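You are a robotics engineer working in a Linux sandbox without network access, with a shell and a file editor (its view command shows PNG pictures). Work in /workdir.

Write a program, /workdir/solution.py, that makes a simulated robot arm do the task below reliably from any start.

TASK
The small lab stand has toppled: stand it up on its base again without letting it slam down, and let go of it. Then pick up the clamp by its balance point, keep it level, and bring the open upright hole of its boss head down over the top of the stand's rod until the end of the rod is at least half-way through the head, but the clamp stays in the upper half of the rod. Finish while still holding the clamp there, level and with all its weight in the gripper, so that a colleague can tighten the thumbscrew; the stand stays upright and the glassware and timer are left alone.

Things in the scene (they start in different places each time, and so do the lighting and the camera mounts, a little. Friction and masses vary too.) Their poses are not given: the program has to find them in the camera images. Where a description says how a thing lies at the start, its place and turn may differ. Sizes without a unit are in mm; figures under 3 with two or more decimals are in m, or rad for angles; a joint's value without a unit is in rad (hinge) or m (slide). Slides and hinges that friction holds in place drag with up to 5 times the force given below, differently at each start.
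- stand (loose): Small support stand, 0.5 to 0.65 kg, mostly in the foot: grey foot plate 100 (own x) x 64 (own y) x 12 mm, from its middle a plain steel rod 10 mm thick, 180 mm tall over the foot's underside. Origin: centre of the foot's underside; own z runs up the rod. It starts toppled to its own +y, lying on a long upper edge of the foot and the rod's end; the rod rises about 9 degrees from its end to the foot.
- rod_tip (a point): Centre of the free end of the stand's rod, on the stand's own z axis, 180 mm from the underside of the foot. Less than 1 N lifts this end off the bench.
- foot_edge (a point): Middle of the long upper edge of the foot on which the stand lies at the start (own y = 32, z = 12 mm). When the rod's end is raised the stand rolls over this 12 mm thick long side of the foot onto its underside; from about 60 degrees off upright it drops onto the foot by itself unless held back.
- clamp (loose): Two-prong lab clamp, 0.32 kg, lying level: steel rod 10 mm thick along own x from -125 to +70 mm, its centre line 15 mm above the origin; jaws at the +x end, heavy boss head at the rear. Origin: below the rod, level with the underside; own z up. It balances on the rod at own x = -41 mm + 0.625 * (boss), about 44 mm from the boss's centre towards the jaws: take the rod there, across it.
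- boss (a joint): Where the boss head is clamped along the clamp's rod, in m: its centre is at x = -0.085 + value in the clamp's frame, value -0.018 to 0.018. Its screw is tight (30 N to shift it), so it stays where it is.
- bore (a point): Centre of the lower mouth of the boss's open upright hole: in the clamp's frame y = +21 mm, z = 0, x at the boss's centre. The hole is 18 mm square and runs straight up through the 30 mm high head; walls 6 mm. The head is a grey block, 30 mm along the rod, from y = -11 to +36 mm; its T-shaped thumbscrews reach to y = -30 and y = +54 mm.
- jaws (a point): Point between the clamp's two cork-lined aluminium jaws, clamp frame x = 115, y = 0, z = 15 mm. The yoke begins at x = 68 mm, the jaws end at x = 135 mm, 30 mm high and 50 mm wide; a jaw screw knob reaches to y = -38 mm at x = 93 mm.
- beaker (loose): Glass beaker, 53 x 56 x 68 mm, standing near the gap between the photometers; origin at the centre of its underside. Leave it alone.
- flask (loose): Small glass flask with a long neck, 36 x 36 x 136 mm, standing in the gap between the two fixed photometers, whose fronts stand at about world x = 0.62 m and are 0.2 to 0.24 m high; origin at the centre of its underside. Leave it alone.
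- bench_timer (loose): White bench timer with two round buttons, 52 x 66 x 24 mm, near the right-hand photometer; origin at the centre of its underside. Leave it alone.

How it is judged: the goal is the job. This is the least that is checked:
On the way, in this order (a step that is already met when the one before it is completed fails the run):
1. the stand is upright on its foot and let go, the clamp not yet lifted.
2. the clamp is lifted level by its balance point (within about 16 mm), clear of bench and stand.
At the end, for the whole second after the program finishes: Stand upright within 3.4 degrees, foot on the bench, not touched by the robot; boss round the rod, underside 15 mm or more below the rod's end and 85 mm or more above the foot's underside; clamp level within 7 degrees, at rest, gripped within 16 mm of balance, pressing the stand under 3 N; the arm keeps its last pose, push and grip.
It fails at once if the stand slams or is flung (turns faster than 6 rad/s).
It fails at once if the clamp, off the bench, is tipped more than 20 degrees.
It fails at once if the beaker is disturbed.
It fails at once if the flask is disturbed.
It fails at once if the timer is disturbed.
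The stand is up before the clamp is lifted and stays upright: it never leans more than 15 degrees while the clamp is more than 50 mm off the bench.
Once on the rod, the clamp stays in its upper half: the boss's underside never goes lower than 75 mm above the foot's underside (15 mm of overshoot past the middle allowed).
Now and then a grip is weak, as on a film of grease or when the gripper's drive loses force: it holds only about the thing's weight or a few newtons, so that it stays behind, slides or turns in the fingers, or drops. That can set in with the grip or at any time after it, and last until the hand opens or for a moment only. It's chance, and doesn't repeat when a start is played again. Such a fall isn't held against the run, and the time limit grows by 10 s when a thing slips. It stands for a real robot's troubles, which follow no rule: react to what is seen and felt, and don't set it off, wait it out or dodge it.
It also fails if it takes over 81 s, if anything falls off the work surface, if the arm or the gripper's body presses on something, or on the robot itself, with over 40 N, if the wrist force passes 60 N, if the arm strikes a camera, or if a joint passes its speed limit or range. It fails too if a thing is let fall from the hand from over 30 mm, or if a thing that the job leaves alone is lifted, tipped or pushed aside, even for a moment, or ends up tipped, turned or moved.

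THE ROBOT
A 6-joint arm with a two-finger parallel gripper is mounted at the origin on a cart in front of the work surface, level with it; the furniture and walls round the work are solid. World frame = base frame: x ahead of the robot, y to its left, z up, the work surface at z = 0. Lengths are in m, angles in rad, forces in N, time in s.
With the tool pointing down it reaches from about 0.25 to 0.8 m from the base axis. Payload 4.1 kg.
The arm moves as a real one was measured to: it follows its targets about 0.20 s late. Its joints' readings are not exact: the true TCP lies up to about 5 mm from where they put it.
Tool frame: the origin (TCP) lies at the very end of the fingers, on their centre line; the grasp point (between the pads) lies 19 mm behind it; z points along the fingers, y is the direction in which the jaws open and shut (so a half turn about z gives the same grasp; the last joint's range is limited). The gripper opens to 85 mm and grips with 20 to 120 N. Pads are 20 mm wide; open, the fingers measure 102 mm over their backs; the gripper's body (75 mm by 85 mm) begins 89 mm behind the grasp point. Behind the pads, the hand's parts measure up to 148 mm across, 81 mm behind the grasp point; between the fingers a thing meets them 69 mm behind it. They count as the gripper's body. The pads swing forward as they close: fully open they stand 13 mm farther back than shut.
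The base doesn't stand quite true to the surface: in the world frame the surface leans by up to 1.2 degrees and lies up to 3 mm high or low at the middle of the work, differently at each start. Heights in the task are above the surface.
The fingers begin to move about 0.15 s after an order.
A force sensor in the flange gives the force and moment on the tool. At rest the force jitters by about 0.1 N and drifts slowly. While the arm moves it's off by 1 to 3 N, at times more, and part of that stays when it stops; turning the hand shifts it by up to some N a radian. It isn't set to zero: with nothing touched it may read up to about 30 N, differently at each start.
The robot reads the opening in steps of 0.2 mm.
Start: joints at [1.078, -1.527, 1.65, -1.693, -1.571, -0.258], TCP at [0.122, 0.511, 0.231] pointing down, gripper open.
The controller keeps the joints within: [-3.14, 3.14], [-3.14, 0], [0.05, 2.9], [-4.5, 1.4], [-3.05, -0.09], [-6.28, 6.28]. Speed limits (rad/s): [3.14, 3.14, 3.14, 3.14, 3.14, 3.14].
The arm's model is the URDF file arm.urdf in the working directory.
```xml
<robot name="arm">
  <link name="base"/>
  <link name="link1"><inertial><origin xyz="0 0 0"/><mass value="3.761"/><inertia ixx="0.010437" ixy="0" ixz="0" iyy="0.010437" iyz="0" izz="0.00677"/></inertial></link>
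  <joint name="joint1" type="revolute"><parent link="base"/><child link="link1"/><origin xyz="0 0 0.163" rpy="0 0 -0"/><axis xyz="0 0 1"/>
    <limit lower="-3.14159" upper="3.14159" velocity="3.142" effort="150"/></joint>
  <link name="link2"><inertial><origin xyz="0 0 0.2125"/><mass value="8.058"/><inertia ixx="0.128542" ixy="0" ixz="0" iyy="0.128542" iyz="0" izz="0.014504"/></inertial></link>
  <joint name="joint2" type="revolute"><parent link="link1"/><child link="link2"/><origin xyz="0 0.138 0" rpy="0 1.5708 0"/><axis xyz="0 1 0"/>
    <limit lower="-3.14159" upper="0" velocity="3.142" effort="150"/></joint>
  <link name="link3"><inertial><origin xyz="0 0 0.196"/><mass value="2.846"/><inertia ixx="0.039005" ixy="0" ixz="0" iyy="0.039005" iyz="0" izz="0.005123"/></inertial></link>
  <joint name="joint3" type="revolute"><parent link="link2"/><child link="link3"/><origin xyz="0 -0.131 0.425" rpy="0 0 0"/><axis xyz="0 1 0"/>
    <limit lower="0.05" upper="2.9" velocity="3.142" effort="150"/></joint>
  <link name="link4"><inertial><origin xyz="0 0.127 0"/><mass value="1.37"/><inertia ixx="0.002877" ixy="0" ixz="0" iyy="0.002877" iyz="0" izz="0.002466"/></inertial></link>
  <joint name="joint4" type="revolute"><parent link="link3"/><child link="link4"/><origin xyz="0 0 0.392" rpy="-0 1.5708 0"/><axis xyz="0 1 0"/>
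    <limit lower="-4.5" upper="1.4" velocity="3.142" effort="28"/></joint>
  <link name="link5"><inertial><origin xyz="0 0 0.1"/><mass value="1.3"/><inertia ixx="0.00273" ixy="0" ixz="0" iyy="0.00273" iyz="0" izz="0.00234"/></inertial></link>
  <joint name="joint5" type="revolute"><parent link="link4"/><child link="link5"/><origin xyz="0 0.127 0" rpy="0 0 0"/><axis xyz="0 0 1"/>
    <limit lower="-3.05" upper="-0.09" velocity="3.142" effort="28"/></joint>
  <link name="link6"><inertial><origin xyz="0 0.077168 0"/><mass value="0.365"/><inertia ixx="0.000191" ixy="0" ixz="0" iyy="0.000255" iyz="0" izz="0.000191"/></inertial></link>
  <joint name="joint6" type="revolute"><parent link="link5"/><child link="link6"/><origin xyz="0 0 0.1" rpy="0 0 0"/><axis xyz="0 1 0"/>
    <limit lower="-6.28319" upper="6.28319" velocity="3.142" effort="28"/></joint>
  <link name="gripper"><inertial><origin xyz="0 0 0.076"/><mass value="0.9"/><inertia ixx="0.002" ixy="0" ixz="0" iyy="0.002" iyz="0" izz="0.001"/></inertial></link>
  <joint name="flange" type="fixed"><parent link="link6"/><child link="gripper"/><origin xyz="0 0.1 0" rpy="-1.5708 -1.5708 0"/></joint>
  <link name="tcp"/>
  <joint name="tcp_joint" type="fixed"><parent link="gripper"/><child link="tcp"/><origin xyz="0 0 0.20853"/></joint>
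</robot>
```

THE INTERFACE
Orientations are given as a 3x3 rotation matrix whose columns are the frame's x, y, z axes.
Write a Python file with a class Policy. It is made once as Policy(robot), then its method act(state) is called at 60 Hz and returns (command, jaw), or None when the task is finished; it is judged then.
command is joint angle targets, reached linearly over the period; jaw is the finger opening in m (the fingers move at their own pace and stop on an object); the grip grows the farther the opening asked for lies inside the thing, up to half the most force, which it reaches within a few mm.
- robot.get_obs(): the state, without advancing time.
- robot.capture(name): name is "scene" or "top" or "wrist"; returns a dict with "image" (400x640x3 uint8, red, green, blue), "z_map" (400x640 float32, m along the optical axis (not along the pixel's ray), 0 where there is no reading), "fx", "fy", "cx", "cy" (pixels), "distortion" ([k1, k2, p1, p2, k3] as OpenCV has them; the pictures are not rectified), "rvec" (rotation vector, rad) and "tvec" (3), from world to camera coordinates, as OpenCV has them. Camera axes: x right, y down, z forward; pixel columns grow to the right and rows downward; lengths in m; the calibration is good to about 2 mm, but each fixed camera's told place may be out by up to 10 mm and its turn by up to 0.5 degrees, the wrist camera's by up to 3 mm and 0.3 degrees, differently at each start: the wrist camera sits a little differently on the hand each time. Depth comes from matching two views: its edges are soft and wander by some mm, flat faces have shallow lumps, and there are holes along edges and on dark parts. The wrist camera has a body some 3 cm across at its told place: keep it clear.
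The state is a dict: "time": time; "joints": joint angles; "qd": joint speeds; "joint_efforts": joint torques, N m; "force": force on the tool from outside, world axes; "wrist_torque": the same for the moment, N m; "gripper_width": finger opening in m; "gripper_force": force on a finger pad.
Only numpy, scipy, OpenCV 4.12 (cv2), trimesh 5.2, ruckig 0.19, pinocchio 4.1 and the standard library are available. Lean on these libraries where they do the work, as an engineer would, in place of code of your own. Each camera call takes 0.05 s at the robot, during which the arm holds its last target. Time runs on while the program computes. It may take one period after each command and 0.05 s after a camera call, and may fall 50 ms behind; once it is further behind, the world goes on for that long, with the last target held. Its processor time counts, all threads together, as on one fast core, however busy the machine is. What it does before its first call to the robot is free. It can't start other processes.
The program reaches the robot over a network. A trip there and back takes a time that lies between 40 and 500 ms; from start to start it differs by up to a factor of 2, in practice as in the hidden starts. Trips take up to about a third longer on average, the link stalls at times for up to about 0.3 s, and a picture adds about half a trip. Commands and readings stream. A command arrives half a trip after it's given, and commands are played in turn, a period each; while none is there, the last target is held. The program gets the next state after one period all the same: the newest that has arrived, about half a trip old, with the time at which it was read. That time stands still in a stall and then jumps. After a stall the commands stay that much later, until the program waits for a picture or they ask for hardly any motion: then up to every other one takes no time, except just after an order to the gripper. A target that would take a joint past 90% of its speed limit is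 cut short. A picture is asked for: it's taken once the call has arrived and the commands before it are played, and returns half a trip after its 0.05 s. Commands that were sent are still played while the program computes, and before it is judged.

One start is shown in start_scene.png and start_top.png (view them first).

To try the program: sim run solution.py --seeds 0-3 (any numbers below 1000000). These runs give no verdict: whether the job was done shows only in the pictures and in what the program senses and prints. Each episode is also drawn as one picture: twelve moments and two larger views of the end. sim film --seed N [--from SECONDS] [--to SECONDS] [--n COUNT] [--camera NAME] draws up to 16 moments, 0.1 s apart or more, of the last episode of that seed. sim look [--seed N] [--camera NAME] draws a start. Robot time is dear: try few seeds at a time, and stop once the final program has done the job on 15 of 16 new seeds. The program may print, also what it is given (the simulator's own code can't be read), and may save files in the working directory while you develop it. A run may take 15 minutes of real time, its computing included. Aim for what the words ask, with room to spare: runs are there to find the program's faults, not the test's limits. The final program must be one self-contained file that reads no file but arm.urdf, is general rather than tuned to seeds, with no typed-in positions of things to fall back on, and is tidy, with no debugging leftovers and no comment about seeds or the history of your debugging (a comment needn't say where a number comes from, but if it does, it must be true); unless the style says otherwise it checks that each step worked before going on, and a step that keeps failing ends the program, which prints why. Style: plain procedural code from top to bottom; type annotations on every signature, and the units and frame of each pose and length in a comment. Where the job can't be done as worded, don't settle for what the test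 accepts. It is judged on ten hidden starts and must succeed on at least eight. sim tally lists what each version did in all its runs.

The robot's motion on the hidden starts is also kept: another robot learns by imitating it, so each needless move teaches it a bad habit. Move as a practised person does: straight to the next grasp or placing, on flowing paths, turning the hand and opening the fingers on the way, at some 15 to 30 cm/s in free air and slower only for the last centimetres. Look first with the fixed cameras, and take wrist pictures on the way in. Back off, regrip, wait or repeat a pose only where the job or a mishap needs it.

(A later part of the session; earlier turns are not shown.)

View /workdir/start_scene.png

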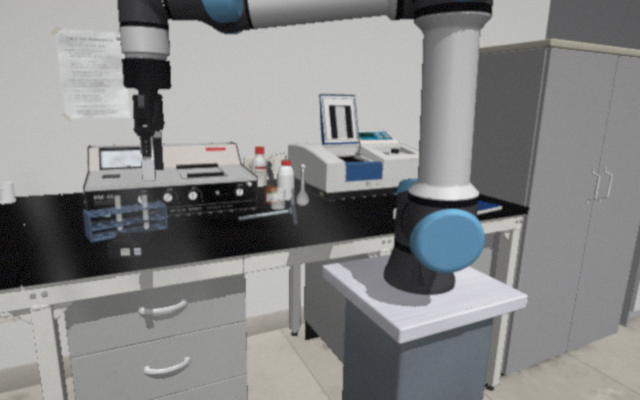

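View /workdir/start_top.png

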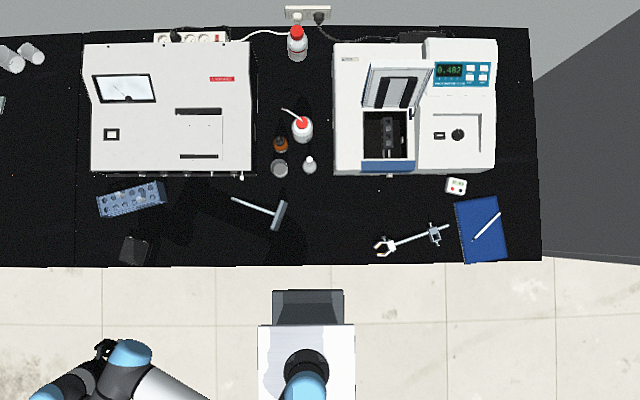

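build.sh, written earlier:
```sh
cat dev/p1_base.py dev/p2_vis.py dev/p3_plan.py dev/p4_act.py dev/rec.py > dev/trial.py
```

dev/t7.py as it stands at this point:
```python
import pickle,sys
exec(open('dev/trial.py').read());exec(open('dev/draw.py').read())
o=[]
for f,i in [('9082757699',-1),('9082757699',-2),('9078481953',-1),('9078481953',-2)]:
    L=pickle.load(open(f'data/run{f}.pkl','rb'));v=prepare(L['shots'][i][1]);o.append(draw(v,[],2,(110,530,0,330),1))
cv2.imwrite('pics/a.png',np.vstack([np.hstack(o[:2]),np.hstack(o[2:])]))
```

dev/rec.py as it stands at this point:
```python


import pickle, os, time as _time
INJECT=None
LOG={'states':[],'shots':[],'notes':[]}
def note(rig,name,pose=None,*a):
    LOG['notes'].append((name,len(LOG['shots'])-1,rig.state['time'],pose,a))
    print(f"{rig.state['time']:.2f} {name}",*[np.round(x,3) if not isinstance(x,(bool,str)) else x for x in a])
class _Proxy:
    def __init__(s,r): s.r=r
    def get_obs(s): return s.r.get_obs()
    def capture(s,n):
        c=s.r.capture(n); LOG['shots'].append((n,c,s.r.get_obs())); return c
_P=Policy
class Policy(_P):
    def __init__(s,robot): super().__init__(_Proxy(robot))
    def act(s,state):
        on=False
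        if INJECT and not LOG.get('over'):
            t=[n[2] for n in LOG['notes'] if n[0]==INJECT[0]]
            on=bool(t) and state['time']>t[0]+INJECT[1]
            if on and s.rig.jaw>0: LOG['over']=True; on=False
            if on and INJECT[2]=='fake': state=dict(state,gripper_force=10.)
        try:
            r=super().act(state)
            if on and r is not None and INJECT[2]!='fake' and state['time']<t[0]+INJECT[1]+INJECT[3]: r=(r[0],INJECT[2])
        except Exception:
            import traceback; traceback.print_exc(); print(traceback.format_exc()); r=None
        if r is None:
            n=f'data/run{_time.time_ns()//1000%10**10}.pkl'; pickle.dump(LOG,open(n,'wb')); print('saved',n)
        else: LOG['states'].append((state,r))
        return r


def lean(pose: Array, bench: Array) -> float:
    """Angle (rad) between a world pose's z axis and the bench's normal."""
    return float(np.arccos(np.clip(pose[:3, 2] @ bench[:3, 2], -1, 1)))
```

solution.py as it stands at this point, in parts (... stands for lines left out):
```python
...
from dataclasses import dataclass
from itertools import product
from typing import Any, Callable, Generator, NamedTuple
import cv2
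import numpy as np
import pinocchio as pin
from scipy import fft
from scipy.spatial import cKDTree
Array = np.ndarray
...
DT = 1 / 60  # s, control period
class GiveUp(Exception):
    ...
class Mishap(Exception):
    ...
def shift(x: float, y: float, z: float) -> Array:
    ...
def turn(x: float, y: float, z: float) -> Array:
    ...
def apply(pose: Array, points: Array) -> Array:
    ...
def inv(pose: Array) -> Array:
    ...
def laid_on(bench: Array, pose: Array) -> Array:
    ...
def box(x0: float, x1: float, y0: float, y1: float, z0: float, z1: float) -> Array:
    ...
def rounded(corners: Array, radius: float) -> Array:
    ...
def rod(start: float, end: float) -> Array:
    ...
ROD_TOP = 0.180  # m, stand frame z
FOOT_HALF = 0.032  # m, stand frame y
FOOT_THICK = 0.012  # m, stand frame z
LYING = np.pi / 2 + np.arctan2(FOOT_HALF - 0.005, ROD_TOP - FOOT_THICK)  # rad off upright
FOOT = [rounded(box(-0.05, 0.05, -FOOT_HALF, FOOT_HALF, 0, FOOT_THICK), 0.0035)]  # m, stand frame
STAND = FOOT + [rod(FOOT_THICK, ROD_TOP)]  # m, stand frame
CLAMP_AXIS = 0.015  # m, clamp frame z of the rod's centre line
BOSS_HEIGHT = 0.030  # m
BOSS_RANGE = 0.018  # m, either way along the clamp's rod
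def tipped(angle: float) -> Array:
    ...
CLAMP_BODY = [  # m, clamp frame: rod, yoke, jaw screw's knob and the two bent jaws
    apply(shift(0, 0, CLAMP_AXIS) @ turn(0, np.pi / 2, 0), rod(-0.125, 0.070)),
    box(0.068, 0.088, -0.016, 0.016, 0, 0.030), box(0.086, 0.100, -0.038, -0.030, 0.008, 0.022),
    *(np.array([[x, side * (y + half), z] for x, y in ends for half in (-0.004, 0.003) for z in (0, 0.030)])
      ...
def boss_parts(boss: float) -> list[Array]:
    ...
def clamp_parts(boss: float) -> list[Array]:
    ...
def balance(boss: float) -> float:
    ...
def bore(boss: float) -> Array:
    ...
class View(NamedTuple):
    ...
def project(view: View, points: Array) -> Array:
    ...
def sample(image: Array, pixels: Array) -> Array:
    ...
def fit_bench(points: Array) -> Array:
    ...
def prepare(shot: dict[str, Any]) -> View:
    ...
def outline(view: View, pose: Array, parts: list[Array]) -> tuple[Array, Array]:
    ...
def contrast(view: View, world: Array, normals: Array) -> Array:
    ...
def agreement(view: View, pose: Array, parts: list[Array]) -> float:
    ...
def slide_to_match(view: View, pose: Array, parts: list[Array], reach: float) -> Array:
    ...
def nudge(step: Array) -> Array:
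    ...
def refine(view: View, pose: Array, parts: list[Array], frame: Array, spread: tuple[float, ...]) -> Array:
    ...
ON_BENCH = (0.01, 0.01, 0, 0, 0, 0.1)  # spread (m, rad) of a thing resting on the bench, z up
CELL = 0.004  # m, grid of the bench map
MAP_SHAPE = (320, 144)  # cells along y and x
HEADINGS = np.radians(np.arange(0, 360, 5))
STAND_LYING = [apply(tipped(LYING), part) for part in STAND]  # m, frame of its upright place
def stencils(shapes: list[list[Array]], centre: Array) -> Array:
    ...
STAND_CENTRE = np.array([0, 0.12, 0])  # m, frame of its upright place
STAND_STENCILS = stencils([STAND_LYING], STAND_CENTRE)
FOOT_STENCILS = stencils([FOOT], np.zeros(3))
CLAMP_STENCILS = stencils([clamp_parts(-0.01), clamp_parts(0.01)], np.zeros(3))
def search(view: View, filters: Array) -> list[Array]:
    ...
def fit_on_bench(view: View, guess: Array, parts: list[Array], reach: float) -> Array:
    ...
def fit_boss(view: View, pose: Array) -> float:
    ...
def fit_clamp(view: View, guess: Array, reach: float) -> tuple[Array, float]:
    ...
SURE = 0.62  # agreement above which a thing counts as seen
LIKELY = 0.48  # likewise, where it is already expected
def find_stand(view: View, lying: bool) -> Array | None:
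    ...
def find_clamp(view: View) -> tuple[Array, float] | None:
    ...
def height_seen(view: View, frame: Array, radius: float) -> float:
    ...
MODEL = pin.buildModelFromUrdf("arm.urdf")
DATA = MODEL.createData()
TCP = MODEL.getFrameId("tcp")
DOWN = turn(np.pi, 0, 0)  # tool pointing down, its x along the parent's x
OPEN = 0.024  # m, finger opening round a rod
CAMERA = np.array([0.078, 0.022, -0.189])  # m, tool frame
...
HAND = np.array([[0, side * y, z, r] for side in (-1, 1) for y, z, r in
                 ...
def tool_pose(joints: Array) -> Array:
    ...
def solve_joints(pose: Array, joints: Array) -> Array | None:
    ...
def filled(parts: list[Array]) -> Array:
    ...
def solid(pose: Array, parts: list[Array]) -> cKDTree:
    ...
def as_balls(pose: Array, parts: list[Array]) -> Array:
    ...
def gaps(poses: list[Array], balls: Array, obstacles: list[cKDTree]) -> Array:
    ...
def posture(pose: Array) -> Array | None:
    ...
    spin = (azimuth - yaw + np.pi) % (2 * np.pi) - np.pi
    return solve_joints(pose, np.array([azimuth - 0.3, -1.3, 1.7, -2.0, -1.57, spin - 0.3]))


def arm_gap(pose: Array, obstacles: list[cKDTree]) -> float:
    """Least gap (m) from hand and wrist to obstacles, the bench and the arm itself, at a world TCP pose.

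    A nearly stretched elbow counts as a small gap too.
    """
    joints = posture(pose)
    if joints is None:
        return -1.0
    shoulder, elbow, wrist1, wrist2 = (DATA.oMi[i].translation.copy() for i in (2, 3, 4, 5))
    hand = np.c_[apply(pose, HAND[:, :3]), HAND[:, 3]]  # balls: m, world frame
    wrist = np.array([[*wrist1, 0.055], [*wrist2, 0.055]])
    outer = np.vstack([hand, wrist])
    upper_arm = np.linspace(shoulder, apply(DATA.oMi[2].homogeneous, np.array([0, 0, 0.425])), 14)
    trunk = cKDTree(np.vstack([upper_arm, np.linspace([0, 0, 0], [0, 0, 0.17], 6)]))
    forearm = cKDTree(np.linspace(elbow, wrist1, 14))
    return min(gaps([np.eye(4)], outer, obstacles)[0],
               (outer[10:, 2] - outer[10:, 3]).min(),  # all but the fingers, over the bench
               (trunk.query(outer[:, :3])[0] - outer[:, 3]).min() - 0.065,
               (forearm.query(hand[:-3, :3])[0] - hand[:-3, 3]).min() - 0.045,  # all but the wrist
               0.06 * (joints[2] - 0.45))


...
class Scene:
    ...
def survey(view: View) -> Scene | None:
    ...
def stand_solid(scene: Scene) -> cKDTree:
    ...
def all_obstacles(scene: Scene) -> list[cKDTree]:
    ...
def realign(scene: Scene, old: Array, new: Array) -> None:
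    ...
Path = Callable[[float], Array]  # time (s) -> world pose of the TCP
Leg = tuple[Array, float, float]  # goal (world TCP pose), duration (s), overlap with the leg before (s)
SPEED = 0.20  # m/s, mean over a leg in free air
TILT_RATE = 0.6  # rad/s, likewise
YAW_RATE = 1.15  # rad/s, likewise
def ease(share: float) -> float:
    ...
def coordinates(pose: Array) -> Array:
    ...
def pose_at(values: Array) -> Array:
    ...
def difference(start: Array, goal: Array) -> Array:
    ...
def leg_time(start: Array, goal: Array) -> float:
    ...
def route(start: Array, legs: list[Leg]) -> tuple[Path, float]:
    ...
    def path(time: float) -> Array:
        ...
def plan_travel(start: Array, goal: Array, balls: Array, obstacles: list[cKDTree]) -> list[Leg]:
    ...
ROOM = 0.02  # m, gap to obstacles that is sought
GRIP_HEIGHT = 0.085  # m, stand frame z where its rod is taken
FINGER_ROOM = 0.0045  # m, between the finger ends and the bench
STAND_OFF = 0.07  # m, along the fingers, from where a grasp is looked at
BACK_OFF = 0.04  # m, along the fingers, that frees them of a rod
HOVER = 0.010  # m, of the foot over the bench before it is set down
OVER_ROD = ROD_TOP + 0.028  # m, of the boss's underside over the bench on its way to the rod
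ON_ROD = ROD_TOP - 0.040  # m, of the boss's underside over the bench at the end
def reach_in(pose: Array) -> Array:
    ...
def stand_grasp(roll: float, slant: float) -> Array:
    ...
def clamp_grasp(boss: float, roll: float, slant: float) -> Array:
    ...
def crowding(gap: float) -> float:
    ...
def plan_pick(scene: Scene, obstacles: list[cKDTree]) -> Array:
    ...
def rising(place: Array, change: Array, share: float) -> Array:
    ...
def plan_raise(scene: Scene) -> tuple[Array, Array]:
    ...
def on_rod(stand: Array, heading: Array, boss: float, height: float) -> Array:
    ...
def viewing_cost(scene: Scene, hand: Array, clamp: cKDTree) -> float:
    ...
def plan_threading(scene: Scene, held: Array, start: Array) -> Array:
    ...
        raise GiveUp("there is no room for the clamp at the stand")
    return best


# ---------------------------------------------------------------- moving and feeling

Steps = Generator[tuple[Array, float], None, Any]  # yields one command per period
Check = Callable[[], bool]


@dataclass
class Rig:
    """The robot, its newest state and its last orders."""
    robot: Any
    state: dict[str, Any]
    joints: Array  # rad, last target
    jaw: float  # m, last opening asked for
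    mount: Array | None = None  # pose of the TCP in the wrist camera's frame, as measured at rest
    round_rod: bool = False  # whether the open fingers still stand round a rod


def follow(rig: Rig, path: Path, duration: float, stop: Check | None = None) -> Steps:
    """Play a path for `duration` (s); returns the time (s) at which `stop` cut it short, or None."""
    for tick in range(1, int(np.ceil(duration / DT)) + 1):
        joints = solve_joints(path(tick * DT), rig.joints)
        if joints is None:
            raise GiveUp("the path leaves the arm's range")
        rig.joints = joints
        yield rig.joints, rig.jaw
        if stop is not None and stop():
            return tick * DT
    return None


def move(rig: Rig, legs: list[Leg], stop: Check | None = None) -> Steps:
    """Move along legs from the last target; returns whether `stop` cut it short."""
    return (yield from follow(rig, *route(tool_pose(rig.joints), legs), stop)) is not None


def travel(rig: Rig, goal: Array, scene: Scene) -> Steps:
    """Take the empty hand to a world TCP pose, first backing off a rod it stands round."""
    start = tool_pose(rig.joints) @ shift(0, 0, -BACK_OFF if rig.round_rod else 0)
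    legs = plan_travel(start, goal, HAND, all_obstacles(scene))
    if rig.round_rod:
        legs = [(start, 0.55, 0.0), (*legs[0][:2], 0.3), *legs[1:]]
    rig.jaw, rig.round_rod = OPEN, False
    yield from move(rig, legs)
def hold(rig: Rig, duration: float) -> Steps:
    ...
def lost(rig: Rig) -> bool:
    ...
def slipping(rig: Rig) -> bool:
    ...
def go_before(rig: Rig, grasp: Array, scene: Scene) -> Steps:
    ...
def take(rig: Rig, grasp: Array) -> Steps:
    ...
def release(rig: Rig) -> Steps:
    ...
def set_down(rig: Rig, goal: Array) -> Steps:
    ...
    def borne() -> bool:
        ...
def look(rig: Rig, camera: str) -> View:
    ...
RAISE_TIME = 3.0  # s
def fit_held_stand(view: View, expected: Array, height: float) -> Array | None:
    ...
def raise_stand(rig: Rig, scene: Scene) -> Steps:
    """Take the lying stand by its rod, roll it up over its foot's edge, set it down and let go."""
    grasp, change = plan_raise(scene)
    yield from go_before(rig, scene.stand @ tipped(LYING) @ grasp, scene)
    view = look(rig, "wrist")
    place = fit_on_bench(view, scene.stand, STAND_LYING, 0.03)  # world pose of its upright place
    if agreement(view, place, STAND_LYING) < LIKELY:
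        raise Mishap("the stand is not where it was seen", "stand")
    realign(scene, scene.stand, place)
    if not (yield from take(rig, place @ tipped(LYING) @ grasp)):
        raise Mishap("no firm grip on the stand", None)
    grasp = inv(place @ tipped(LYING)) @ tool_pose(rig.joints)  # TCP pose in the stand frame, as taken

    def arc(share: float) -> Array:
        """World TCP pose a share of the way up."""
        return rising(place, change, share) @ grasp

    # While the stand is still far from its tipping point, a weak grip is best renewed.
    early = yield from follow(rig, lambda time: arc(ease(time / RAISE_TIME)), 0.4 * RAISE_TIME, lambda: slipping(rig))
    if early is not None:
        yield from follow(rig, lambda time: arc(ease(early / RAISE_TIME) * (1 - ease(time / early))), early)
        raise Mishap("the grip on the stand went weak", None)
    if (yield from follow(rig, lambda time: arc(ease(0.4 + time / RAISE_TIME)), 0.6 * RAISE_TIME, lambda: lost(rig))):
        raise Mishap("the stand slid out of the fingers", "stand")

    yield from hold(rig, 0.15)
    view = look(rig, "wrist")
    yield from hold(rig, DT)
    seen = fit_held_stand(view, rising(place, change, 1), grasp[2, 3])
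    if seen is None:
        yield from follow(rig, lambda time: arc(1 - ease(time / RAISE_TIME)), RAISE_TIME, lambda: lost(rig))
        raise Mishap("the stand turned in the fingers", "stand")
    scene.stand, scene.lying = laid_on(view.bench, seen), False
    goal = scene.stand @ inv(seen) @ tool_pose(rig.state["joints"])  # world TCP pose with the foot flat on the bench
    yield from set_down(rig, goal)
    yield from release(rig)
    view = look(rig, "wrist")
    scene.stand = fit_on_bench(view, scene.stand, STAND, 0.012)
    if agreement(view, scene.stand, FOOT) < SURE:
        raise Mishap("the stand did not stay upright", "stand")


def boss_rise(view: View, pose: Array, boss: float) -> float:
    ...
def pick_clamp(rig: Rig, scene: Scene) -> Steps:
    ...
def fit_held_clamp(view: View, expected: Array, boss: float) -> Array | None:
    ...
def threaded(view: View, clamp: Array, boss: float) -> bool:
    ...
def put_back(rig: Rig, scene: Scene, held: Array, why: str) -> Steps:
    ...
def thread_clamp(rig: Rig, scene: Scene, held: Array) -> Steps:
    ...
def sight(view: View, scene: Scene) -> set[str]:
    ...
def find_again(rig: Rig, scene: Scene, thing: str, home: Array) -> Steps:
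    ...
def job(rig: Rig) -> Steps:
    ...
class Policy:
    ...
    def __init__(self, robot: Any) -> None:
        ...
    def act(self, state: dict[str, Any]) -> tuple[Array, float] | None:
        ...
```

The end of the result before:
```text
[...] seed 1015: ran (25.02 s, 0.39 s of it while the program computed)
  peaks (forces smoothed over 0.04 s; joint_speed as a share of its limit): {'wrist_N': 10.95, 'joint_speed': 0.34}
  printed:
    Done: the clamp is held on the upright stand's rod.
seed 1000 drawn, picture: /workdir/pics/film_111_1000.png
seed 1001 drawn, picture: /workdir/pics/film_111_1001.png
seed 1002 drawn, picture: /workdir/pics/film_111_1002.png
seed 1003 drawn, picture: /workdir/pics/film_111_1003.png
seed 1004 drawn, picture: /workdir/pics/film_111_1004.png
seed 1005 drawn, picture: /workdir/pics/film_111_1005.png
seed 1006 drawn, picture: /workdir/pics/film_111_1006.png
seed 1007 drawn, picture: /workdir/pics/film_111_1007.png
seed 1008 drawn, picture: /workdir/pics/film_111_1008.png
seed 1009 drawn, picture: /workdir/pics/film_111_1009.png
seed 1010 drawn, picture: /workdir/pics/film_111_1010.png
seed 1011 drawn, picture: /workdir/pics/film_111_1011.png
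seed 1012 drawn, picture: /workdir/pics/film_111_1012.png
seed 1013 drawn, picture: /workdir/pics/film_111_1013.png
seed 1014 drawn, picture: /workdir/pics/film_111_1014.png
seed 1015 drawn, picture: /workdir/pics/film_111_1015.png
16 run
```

```bash
cd /workdir; python - <<'E'
import cv2,numpy as np
o=[cv2.imread(f'pics/film_111_{s}.png')[740:1020,130:480] for s in range(1000,1016)]
cv2.imwrite('pics/a.png',np.vstack([np.hstack(o[i:i+4]) for i in range(0,16,4)]))
E
sim run dev/trial.py --seeds 1005,1014 | tee /tmp/o | grep -E "seed|peaks|saved|stand"; cat > dev/t12.py <<'E'
import pickle,sys
exec(open('dev/trial.py').read())
np.set_printoptions(precision=2,suppress=True,linewidth=200)
for f in sys.argv[1:]:
    L=pickle.load(open(f,'rb'));Q=np.array([r[0] for s,r in L['states']]);V=np.abs(np.diff(Q,axis=0))*60;k=V.max(1).argmax()
    for i in range(k-50,k+40,10):print(round(L['states'][i][0]['time'],2),Q[i],V[i],coordinates(tool_pose(Q[i])))
E
python dev/t12.py $(grep -o "data/run.*pkl" /tmp/o)
```

View /workdir/pics/a.png

```text
seed 1005: ran (23.72 s, 0.41 s of it while the program computed)
  peaks (forces smoothed over 0.04 s; joint_speed as a share of its limit): {'wrist_N': 10.89, 'joint_speed': 0.9}
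    3.03 stand 0.851 [6.254 6.399 0.471] [ 0.     0.    -0.698] 27.886
    Done: the clamp is held on the upright stand's rod.
    saved data/run393070531.pkl
seed 1014: ran (23.35 s, 0.71 s of it while the program computed)
  peaks (forces smoothed over 0.04 s; joint_speed as a share of its limit): {'wrist_N': 10.17, 'joint_speed': 0.69}
    5.04 stand 0.94 [ 1.155  1.738 -4.107] [-0.02   0.065 -0.349] 49.817
    Done: the clamp is held on the upright stand's rod.
    saved data/run396027223.pkl
seed 1005 drawn, picture: /workdir/pics/film_113_1005.png
seed 1014 drawn, picture: /workdir/pics/film_113_1014.png
9.06 [-0.31 -0.77  2.41 -4.13 -0.43  2.55] [0. 0. 0. 0. 0. 0.] [ 0.55  0.26  0.07 -0.08  1.31 -2.32]
9.41 [-0.34 -0.78  2.44 -4.11 -0.41  2.52] [0.3  0.17 0.32 0.3  0.23 0.49] [ 0.54  0.25  0.07 -0.08  1.31 -2.32]
9.57 [-0.39 -0.82  2.49 -4.04 -0.37  2.42] [0.33 0.38 0.37 0.6  0.23 0.64] [ 0.53  0.24  0.08 -0.08  1.31 -2.32]
9.73 [-0.43 -0.93  2.55 -3.89 -0.35  2.32] [0.1  1.04 0.19 1.28 0.03 0.43] [ 0.52  0.23  0.1  -0.08  1.31 -2.32]
9.9 [-0.45 -1.15  2.57 -3.57 -0.35  2.2 ] [0.19 1.67 0.03 2.85 0.04 1.22] [ 0.52  0.22  0.13 -0.08  1.28 -2.3 ]
10.07 [-0.49 -1.46  2.54 -2.97 -0.37  1.94] [0.3  1.79 0.56 4.19 0.31 1.87] [ 0.52  0.2   0.17 -0.08  1.22 -2.27]
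10.24 [-0.54 -1.67  2.4  -2.34 -0.45  1.64] [0.29 0.55 0.97 2.92 0.69 1.51] [ 0.52  0.17  0.19 -0.07  1.12 -2.21]
10.4 [-0.58 -1.7   2.25 -1.98 -0.58  1.44] [0.18 0.09 0.89 1.46 0.89 0.85] [ 0.51  0.13  0.2  -0.07  0.99 -2.14]
10.57 [-0.61 -1.67  2.1  -1.79 -0.73  1.33] [0.08 0.22 0.79 0.79 0.89 0.48] [ 0.51  0.09  0.2  -0.06  0.86 -2.06]
3.62 [-0.61 -1.86  2.   -1.79 -1.54  0.06] [0.47 0.06 0.4  0.99 0.17 0.29] [ 0.4  -0.11  0.22  0.03 -0.07 -0.67]
3.79 [-0.68 -1.85  2.09 -1.99 -1.51  0.11] [0.37 0.   0.69 1.42 0.18 0.27] [ 0.42 -0.14  0.19  0.08 -0.17 -0.79]
3.96 [-0.73 -1.85  2.21 -2.24 -1.49  0.15] [0.24 0.11 0.73 1.6  0.12 0.24] [ 0.43 -0.17  0.17  0.13 -0.29 -0.89]
4.12 [-0.76 -1.82  2.33 -2.52 -1.47  0.19] [0.16 0.28 0.74 1.78 0.09 0.14] [ 0.45 -0.2   0.15  0.18 -0.41 -0.96]
4.28 [-0.79 -1.75  2.45 -2.84 -1.45  0.2 ] [0.14 0.55 0.73 2.02 0.12 0.01] [ 0.45 -0.21  0.12  0.24 -0.52 -1.02]
4.46 [-0.81 -1.63  2.57 -3.2  -1.43  0.19] [0.15 0.96 0.64 2.29 0.2  0.12] [ 0.46 -0.22  0.1   0.29 -0.64 -1.05]
4.62 [-0.84 -1.45  2.66 -3.56 -1.39  0.17] [0.14 1.04 0.36 1.88 0.21 0.15] [ 0.46 -0.23  0.07  0.33 -0.74 -1.06]
4.79 [-0.85 -1.31  2.7  -3.8  -1.36  0.15] [0.07 0.52 0.12 0.82 0.11 0.08] [ 0.46 -0.23  0.06  0.36 -0.8  -1.06]
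4.96 [-0.86 -1.27  2.71 -3.87 -1.35  0.14] [0.01 0.04 0.01 0.06 0.01 0.01] [ 0.46 -0.23  0.06  0.37 -0.82 -1.06]
```

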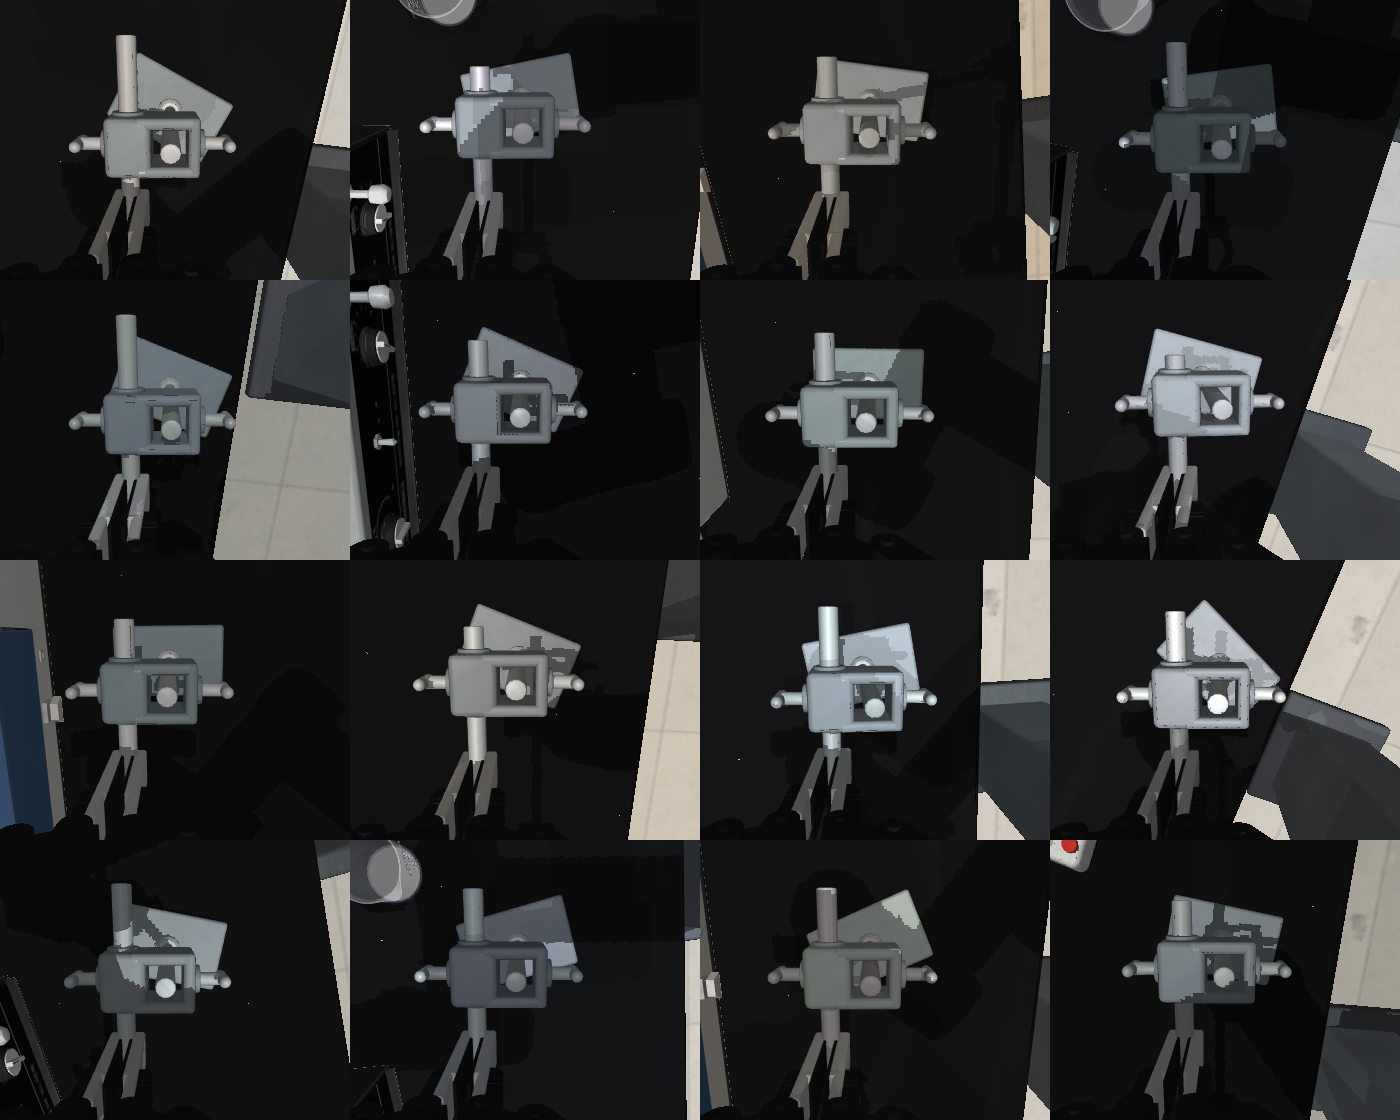

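```bash
cd /workdir; python - <<'E'
exec(open('dev/ed.py').read())
import pickle
for n in ('393070531','396027223'):
    L=pickle.load(open(f'data/run{n}.pkl','rb'));pickle.dump({'top':L['shots'][0][1],'obs':L['states'][0][0]},open(f'data/start_x{n}.pkl','wb'))
sub('dev/p3_plan.py',[("0.06 * (joints[2] - 0.45))","0.06 * (joints[2] - 0.45), 0.06 * (abs(np.sin(joints[4])) - 0.2))"),("A nearly stretched elbow counts","A nearly stretched elbow or wrist counts")])
f='dev/p4_act.py'
between(f,'def follow','def move','''def follow(rig: Rig, path: Path, duration: float, stop: Check | None = None) -> Steps:
    """Play a path for `duration` (s), more slowly where it would hurry a joint.

    Returns the path's time (s) at which `stop` cut it short, or None.
    """
    time, step = 0.0, DT
    while time < duration:
        time += step
        joints = solve_joints(path(time), rig.joints)
        if joints is None:
            raise GiveUp("the path leaves the arm's range")
        haste = np.abs(joints - rig.joints).max() / step / JOINT_SPEED
        step = DT / (1 + haste ** 6) ** (1 / 6)
        rig.joints = joints
        yield rig.joints, rig.jaw
        if stop is not None and stop():
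            return time
    return None


''')
sub(f,[("Check = Callable[[], bool]\n","Check = Callable[[], bool]\n\nJOINT_SPEED = 1.8  # rad/s, that no joint is asked to pass\n")])
between(f,"    # While the stand is still far","\n    yield from hold(rig, 0.15)",'''    weak = yield from follow(rig, lambda time: arc(ease(time / RAISE_TIME)), RAISE_TIME, lambda: slipping(rig))
    if weak is not None and weak < 0.4 * RAISE_TIME:  # short of the tipping point: lay it back to grip anew
        yield from follow(rig, lambda time: arc(ease(weak / RAISE_TIME) * (1 - ease(time / weak))), weak)
        raise Mishap("the grip on the stand went weak", None)
    if weak is not None:  # beyond it, its own weight helps it up
        yield from follow(rig, lambda time: arc(ease((weak + time) / RAISE_TIME)), RAISE_TIME - weak, lambda: lost(rig))
    if lost(rig):
        raise Mishap("the stand slid out of the fingers", "stand")
''')
E
sh dev/build.sh; awk 'length>120{print FILENAME":"FNR}' solution.py; python dev/t2.py > /tmp/p; grep -c . /tmp/p; grep -E "GiveUp|Error|^_x" /tmp/p; grep -o "v \[[^]]*\]" /tmp/p | tr -d 'v[]' | tr ' ' '\n' | sort -n | tail -4 | xargs
sed "s/^INJECT=None/INJECT=('stand',3.3,'fake')/" dev/trial.py > dev/injE.py; sim run dev/injE.py --seeds 1014; sim run solution.py --seeds 1005,108
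```

```text
74
data/old/start0.pkl AttributeError("'Scene' object has no attribute 'bench'")
data/old/start1.pkl AttributeError("'Scene' object has no attribute 'bench'")
data/old/start2.pkl AttributeError("'Scene' object has no attribute 'bench'")
data/old/start3.pkl AttributeError("'Scene' object has no attribute 'bench'")
data/old/start38394024.pkl AttributeError("'Scene' object has no attribute 'bench'")
data/old/start39434622.pkl AttributeError("'Scene' object has no attribute 'bench'")
data/old/start39985541.pkl AttributeError("'Scene' object has no attribute 'bench'")
data/old/start4.pkl AttributeError("'Scene' object has no attribute 'bench'")
data/old/start40426770.pkl AttributeError("'Scene' object has no attribute 'bench'")
data/old/start47412790.pkl AttributeError("'Scene' object has no attribute 'bench'")
data/old/start5.pkl AttributeError("'Scene' object has no attribute 'bench'")
data/old/start50160620.pkl AttributeError("'Scene' object has no attribute 'bench'")
data/old/start50246793.pkl AttributeError("'Scene' object has no attribute 'bench'")
data/old/start51377305.pkl AttributeError("'Scene' object has no attribute 'bench'")
data/old/start56637497.pkl AttributeError("'Scene' object has no attribute 'bench'")
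data/old/start59584982.pkl AttributeError("'Scene' object has no attribute 'bench'")
data/old/start6.pkl AttributeError("'Scene' object has no attribute 'bench'")
data/old/start60513398.pkl AttributeError("'Scene' object has no attribute 'bench'")
data/old/start61835319.pkl AttributeError("'Scene' object has no attribute 'bench'")
data/old/start65452848.pkl AttributeError("'Scene' object has no attribute 'bench'")
data/old/start68383138.pkl AttributeError("'Scene' object has no attribute 'bench'")
data/old/start68727721.pkl AttributeError("'Scene' object has no attribute 'bench'")
data/old/start7.pkl AttributeError("'Scene' object has no attribute 'bench'")
data/old/start71926642.pkl AttributeError("'Scene' object has no attribute 'bench'")
data/old/start74246830.pkl AttributeError("'Scene' object has no attribute 'bench'")
data/old/start77332143.pkl AttributeError("'Scene' object has no attribute 'bench'")
data/old/start78624066.pkl AttributeError("'Scene' object has no attribute 'bench'")
data/old/start81926940.pkl AttributeError("'Scene' object has no attribute 'bench'")
data/old/start83875848.pkl AttributeError("'Scene' object has no attribute 'bench'")
data/old/start86353935.pkl AttributeError("'Scene' object has no attribute 'bench'")
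data/old/start87556646.pkl AttributeError("'Scene' object has no attribute 'bench'")
data/old/start90809403.pkl AttributeError("'Scene' object has no attribute 'bench'")
data/start_200.pkl AttributeError("'Scene' object has no attribute 'bench'")
data/start_201.pkl AttributeError("'Scene' object has no attribute 'bench'")
data/start_202.pkl AttributeError("'Scene' object has no attribute 'bench'")
data/start_203.pkl AttributeError("'Scene' object has no attribute 'bench'")
data/start_204.pkl AttributeError("'Scene' object has no attribute 'bench'")
data/start_205.pkl AttributeError("'Scene' object has no attribute 'bench'")
data/start_206.pkl AttributeError("'Scene' object has no attribute 'bench'")
data/start_207.pkl AttributeError("'Scene' object has no attribute 'bench'")
data/start_208.pkl AttributeError("'Scene' object has no attribute 'bench'")
data/start_209.pkl AttributeError("'Scene' object has no attribute 'bench'")
data/start_210.pkl AttributeError("'Scene' object has no attribute 'bench'")
data/start_211.pkl AttributeError("'Scene' object has no attribute 'bench'")
data/start_212.pkl AttributeError("'Scene' object has no attribute 'bench'")
data/start_213.pkl AttributeError("'Scene' object has no attribute 'bench'")
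data/start_214.pkl AttributeError("'Scene' object has no attribute 'bench'")
data/start_215.pkl AttributeError("'Scene' object has no attribute 'bench'")
data/start_216.pkl AttributeError("'Scene' object has no attribute 'bench'")
data/start_217.pkl AttributeError("'Scene' object has no attribute 'bench'")
data/start_218.pkl AttributeError("'Scene' object has no attribute 'bench'")
data/start_219.pkl AttributeError("'Scene' object has no attribute 'bench'")
data/start_220.pkl AttributeError("'Scene' object has no attribute 'bench'")
data/start_221.pkl AttributeError("'Scene' object has no attribute 'bench'")
data/start_222.pkl AttributeError("'Scene' object has no attribute 'bench'")
data/start_223.pkl AttributeError("'Scene' object has no attribute 'bench'")
data/start_224.pkl AttributeError("'Scene' object has no attribute 'bench'")
data/start_225.pkl AttributeError("'Scene' object has no attribute 'bench'")
data/start_226.pkl AttributeError("'Scene' object has no attribute 'bench'")
data/start_227.pkl AttributeError("'Scene' object has no attribute 'bench'")
data/start_228.pkl AttributeError("'Scene' object has no attribute 'bench'")
data/start_229.pkl AttributeError("'Scene' object has no attribute 'bench'")
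data/start_230.pkl AttributeError("'Scene' object has no attribute 'bench'")
data/start_231.pkl AttributeError("'Scene' object has no attribute 'bench'")
data/start_232.pkl AttributeError("'Scene' object has no attribute 'bench'")
data/start_233.pkl AttributeError("'Scene' object has no attribute 'bench'")
data/start_234.pkl AttributeError("'Scene' object has no attribute 'bench'")
data/start_235.pkl AttributeError("'Scene' object has no attribute 'bench'")
data/start_236.pkl AttributeError("'Scene' object has no attribute 'bench'")
data/start_237.pkl AttributeError("'Scene' object has no attribute 'bench'")
data/start_238.pkl AttributeError("'Scene' object has no attribute 'bench'")
data/start_239.pkl AttributeError("'Scene' object has no attribute 'bench'")
data/start_x393070531.pkl AttributeError("'Scene' object has no attribute 'bench'")
data/start_x396027223.pkl AttributeError("'Scene' object has no attribute 'bench'")

seed 1014: ran (21.9 s, 0.83 s of it while the program computed)
  peaks (forces smoothed over 0.04 s; joint_speed as a share of its limit): {'wrist_N': 10.8, 'joint_speed': 0.55}
  printed:
    5.38 stand 0.939 [ 1.131  1.75  -4.122] [-0.02   0.065 -0.349] 49.817
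    10.32 raised 0.957 [-1.604 -1.664 -0.099] 6.639 [0.111 0.129]
    11.04 down 0.876
    11.34 upright 0.916
    14.34 clamp 0.001 0.739 [-3.059 -0.492  0.613] 0.001 0.0
    15.90 gripped2 0.001 0.666 [-0.485  1.129  0.769]
    17.97 rod 0.994 [-0.121  1.119 -3.429] held -0.182 [ 0.08   0.028 -0.138] [ 0.119 -0.239  0.021]
    20.56 end -0.025 0.648 [ 0.128 -0.328  0.692] 0.166
    Done: the clamp is held on the upright stand's rod.
    saved data/run542085706.pkl
seed 1014 drawn, picture: /workdir/pics/film_114_1014.png
1 run
seed 1005: ran (22.46 s, 0.47 s of it while the program computed)
  peaks (forces smoothed over 0.04 s; joint_speed as a share of its limit): {'wrist_N': 11.71, 'joint_speed': 0.58}
  printed:
    Done: the clamp is held on the upright stand's rod.
seed 108: ran (22.52 s, 0.36 s of it while the program computed)
  peaks (forces smoothed over 0.04 s; joint_speed as a share of its limit): {'wrist_N': 7.51, 'joint_speed': 0.51}
  printed:
    Done: the clamp is held on the upright stand's rod.
seed 108 drawn, picture: /workdir/pics/film_116_108.png
seed 1005 drawn, picture: /workdir/pics/film_116_1005.png
2 run
```

```bash
cd /workdir; sed -i 's/scene.bench/v.bench/' dev/t2.py; python dev/t2.py > /tmp/p; grep -c lean /tmp/p; grep -E "GiveUp|Error|^_x" /tmp/p; grep -o "v \[[^]]*\]" /tmp/p | tr -d 'v[]' | tr ' ' '\n' | sort -n | tail -4 | xargs; if ! grep -qE "GiveUp|Error" /tmp/p; then sim run solution.py --seeds 2000-2015 | grep -v "printed:" | sed 's/(forces.*limit)//' ; fi
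```

```text
74
_x393070531 [1.   0.93] [0.53 0.24] [ 0.48 -0.18] [ 0.   0.  -0.7] lean 28 -0.2 0 yaw 0.0 v [1.3 1.4 4.1 0.7] [17. 12.  7. 35.] [2.8 3.  2.7 3.7] [0.45 0.56 0.11 0.25]
_x396027223 [0.98 0.93] [ 0.57 -0.33] [0.5  0.03] [-0.02  0.07 -0.35] lean 50 -0.2 0 yaw 0.3 v [2.3 1.8 1.3 0.8] [35. 24. 21. 19.] [4.6 3.  2.5 1.6] [0.49 0.95 0.16 0.06]
1.9 2. 2.3 4.1
seed 2000: ran (23.32 s, 0.29 s of it while the program computed)
  peaks : {'wrist_N': 10.62, 'joint_speed': 0.36}
    Mishap at 15.8 s: the grip on the clamp went weak.
    Done: the clamp is held on the upright stand's rod.
seed 2001: ran (23.54 s, 0.71 s of it while the program computed)
  peaks : {'wrist_N': 9.96, 'joint_speed': 0.53}
    Done: the clamp is held on the upright stand's rod.
seed 2002: ran (23.61 s, 0.26 s of it while the program computed)
  peaks : {'wrist_N': 7.46, 'joint_speed': 0.37}
    Mishap at 15.8 s: the clamp slipped on the way.
    Done: the clamp is held on the upright stand's rod.
seed 2003: ran (25.28 s, 0.53 s of it while the program computed)
  peaks : {'wrist_N': 5.83, 'joint_speed': 0.45}
    Done: the clamp is held on the upright stand's rod.
seed 2004: ran (23.34 s, 0.28 s of it while the program computed)
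  peaks : {'wrist_N': 10.83, 'joint_speed': 0.45}
    Done: the clamp is held on the upright stand's rod.
seed 2005: ran (22.06 s, 0.24 s of it while the program computed)
  peaks : {'wrist_N': 9.24, 'joint_speed': 0.4}
    Done: the clamp is held on the upright stand's rod.
seed 2006: ran (20.89 s, 0.09 s of it while the program computed)
  peaks : {'wrist_N': 9.4, 'joint_speed': 0.41}
    Done: the clamp is held on the upright stand's rod.
seed 2007: ran (22.97 s, 0.22 s of it while the program computed)
  peaks : {'wrist_N': 12.15, 'joint_speed': 0.34}
    Done: the clamp is held on the upright stand's rod.
seed 2008: ran (20.77 s, 0.28 s of it while the program computed)
  peaks : {'wrist_N': 8.52, 'joint_speed': 0.29}
    Done: the clamp is held on the upright stand's rod.
seed 2009: ran (22.05 s, 0.21 s of it while the program computed)
  peaks : {'wrist_N': 11.08, 'joint_speed': 0.42}
    Done: the clamp is held on the upright stand's rod.
seed 2010: ran (20.86 s, 0.08 s of it while the program computed)
  peaks : {'wrist_N': 9.91, 'joint_speed': 0.47}
    Done: the clamp is held on the upright stand's rod.
seed 2011: ran (21.02 s, 0.2 s of it while the program computed)
  peaks : {'wrist_N': 11.49, 'joint_speed': 0.37}
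    Done: the clamp is held on the upright stand's rod.
seed 2012: ran (20.47 s, 0.23 s of it while the program computed)
  peaks : {'wrist_N': 8.67, 'joint_speed': 0.39}
    Done: the clamp is held on the upright stand's rod.
seed 2013: ran (21.86 s, 0.27 s of it while the program computed)
  peaks : {'wrist_N': 10.34, 'joint_speed': 0.43}
    Done: the clamp is held on the upright stand's rod.
seed 2014: ran (21.36 s, 0.22 s of it while the program computed)
  peaks : {'wrist_N': 8.38, 'joint_speed': 0.38}
    Done: the clamp is held on the upright stand's rod.
seed 2015: ran (24.57 s, 0.28 s of it while the program computed)
  peaks : {'wrist_N': 9.85, 'joint_speed': 0.44}
    Mishap at 16.6 s: the clamp slipped on the way.
    Done: the clamp is held on the upright stand's rod.
seed 2000 drawn, picture: /workdir/pics/film_132_2000.png
seed 2001 drawn, picture: /workdir/pics/film_132_2001.png
seed 2002 drawn, picture: /workdir/pics/film_132_2002.png
seed 2003 drawn, picture: /workdir/pics/film_132_2003.png
seed 2004 drawn, picture: /workdir/pics/film_132_2004.png
seed 2005 drawn, picture: /workdir/pics/film_132_2005.png
seed 2006 drawn, picture: /workdir/pics/film_132_2006.png
seed 2007 drawn, picture: /workdir/pics/film_132_2007.png
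seed 2008 drawn, picture: /workdir/pics/film_132_2008.png
seed 2009 drawn, picture: /workdir/pics/film_132_2009.png
seed 2010 drawn, picture: /workdir/pics/film_132_2010.png
seed 2011 drawn, picture: /workdir/pics/film_132_2011.png
seed 2012 drawn, picture: /workdir/pics/film_132_2012.png
seed 2013 drawn, picture: /workdir/pics/film_132_2013.png
seed 2014 drawn, picture: /workdir/pics/film_132_2014.png
seed 2015 drawn, picture: /workdir/pics/film_132_2015.png
16 run
```

```bash
cd /workdir; python - <<'E'
import cv2,numpy as np
o=[]
for s in range(2000,2016):
    im=cv2.imread(f'pics/film_132_{s}.png');o.append(np.hstack([cv2.resize(im[750:1000,170:420],(200,200)),im[800:1000,690:1120]]))
o+= [o[0]*0]*2
cv2.imwrite('pics/a.png',np.vstack([np.hstack(o[i:i+3]) for i in range(0,18,3)]))
E
sim tally | tail -25; grep -nE "note|seed|INJECT|pickle" solution.py; wc -l solution.py
```

View /workdir/pics/a.png

```text
versions 1-4: 19 runs
version 5, dev/grab.py: 24 runs, on seeds 100-123; peak wrist force 0 N, highest fall 0 mm, largest shift of a thing to be left alone 0 mm
version 6, dev/trial.py: 4 runs, on seeds 100,108,118,120; peak wrist force 9 N, highest fall 0 mm, largest shift of a thing to be left alone 0 mm
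version 7, dev/injA.py: 1 runs, on seeds 108; peak wrist force 8 N, highest fall 0 mm, largest shift of a thing to be left alone 0 mm
version 8, dev/injB.py: 1 runs, on seeds 8; peak wrist force 8 N, highest fall 0 mm, largest shift of a thing to be left alone 0 mm
version 9, dev/injC.py: 1 runs, on seeds 9; peak wrist force 9 N, highest fall 0 mm, largest shift of a thing to be left alone 0 mm
version 10, dev/injD.py: 1 runs, on seeds 10; peak wrist force 9 N, highest fall 5 mm, largest shift of a thing to be left alone 0 mm
version 11, dev/grab.py: 40 runs, on seeds 200-239; peak wrist force 0 N, highest fall 0 mm, largest shift of a thing to be left alone 0 mm
version 12, dev/trial.py: 4 runs, on seeds 202,210,214,217; peak wrist force 23 N, highest fall 0 mm, largest shift of a thing to be left alone 0 mm
version 13, solution.py: 16 runs, on seeds 1000-1015; peak wrist force 16 N, highest fall 0 mm, largest shift of a thing to be left alone 0 mm
version 14, dev/trial.py: 2 runs, on seeds 1005,1014; peak wrist force 11 N, highest fall 0 mm, largest shift of a thing to be left alone 0 mm
version 15, dev/injE.py: 1 runs, on seeds 1014; peak wrist force 11 N, highest fall 0 mm, largest shift of a thing to be left alone 0 mm
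version 16, solution.py as it stands: 18 runs, on seeds 108,1005,2000-2015; peak wrist force 12 N, highest fall 0 mm, largest shift of a thing to be left alone 0 mm
1164 solution.py
```

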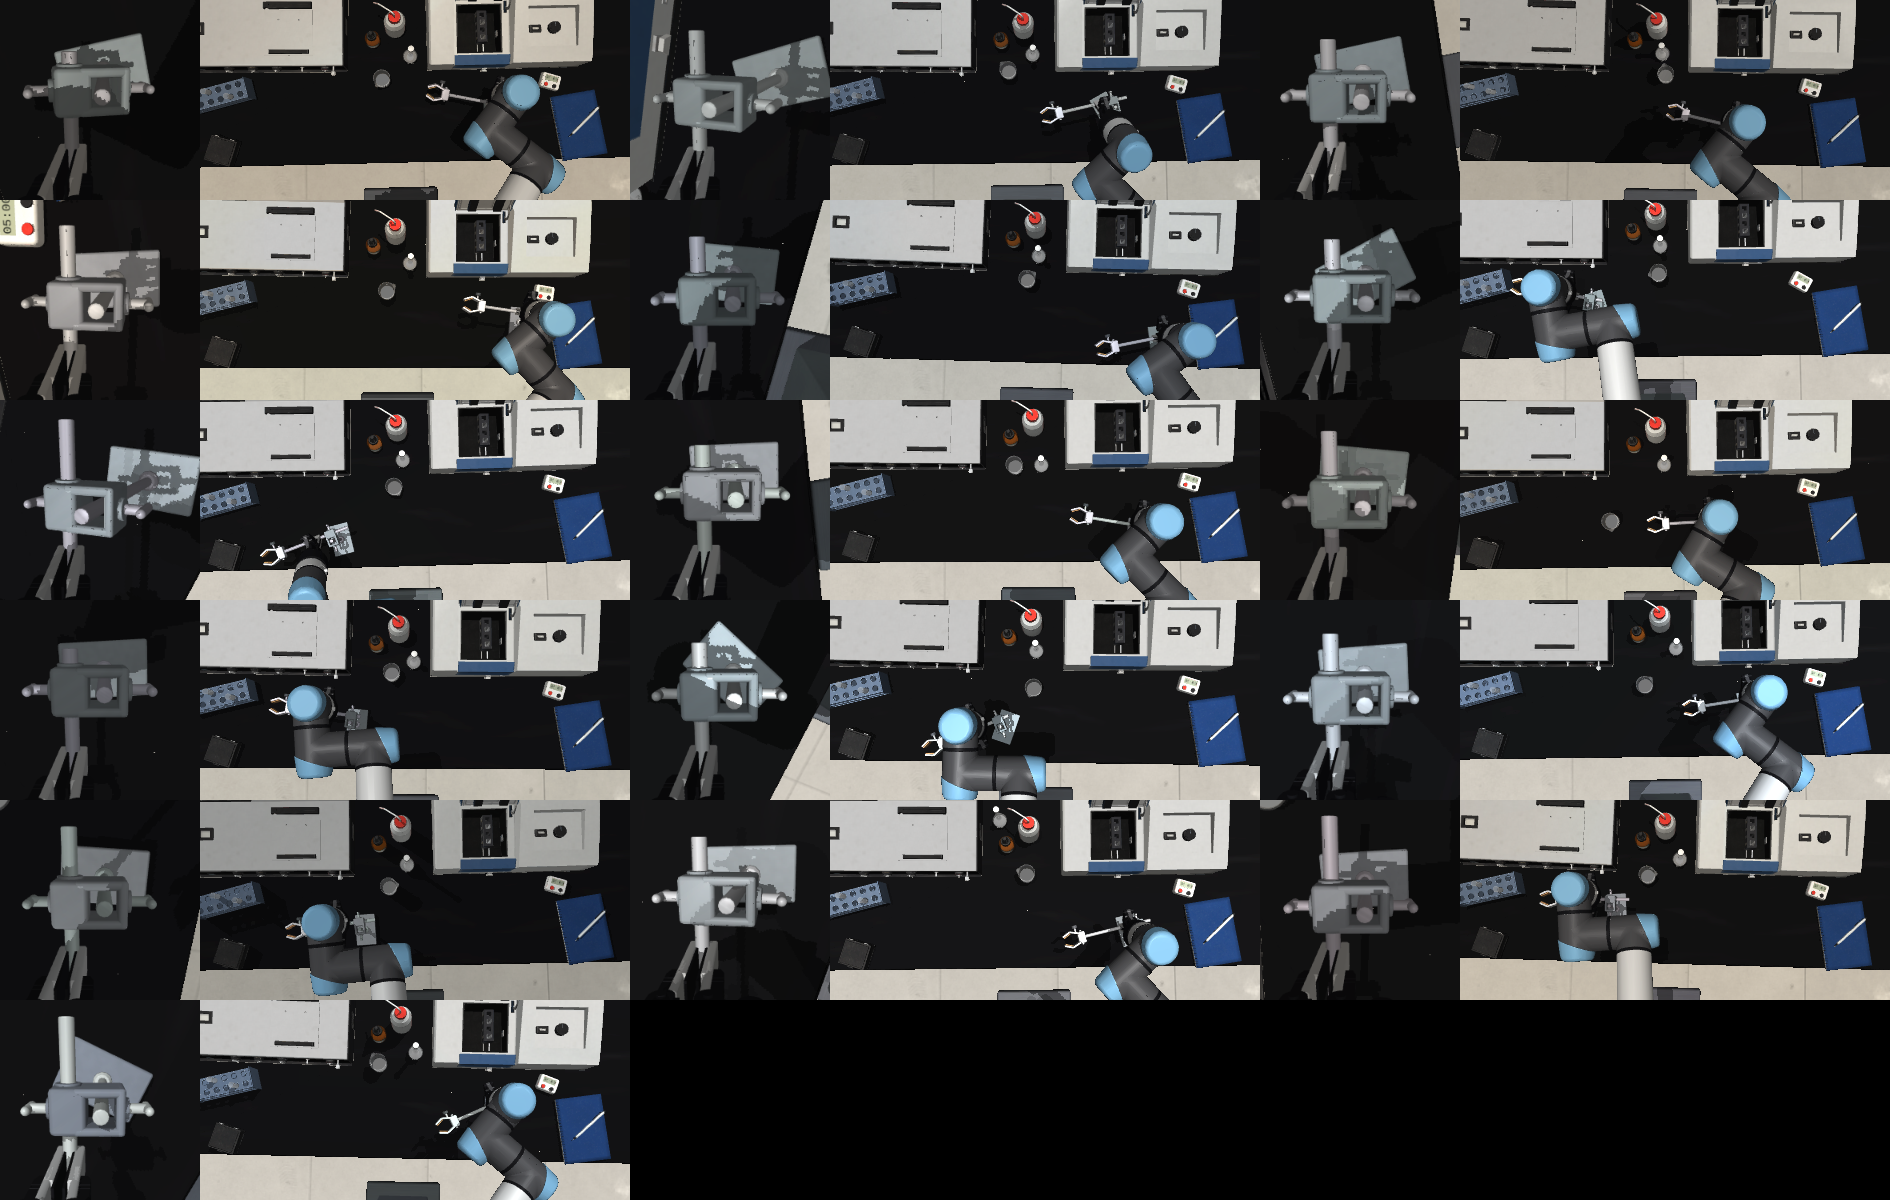

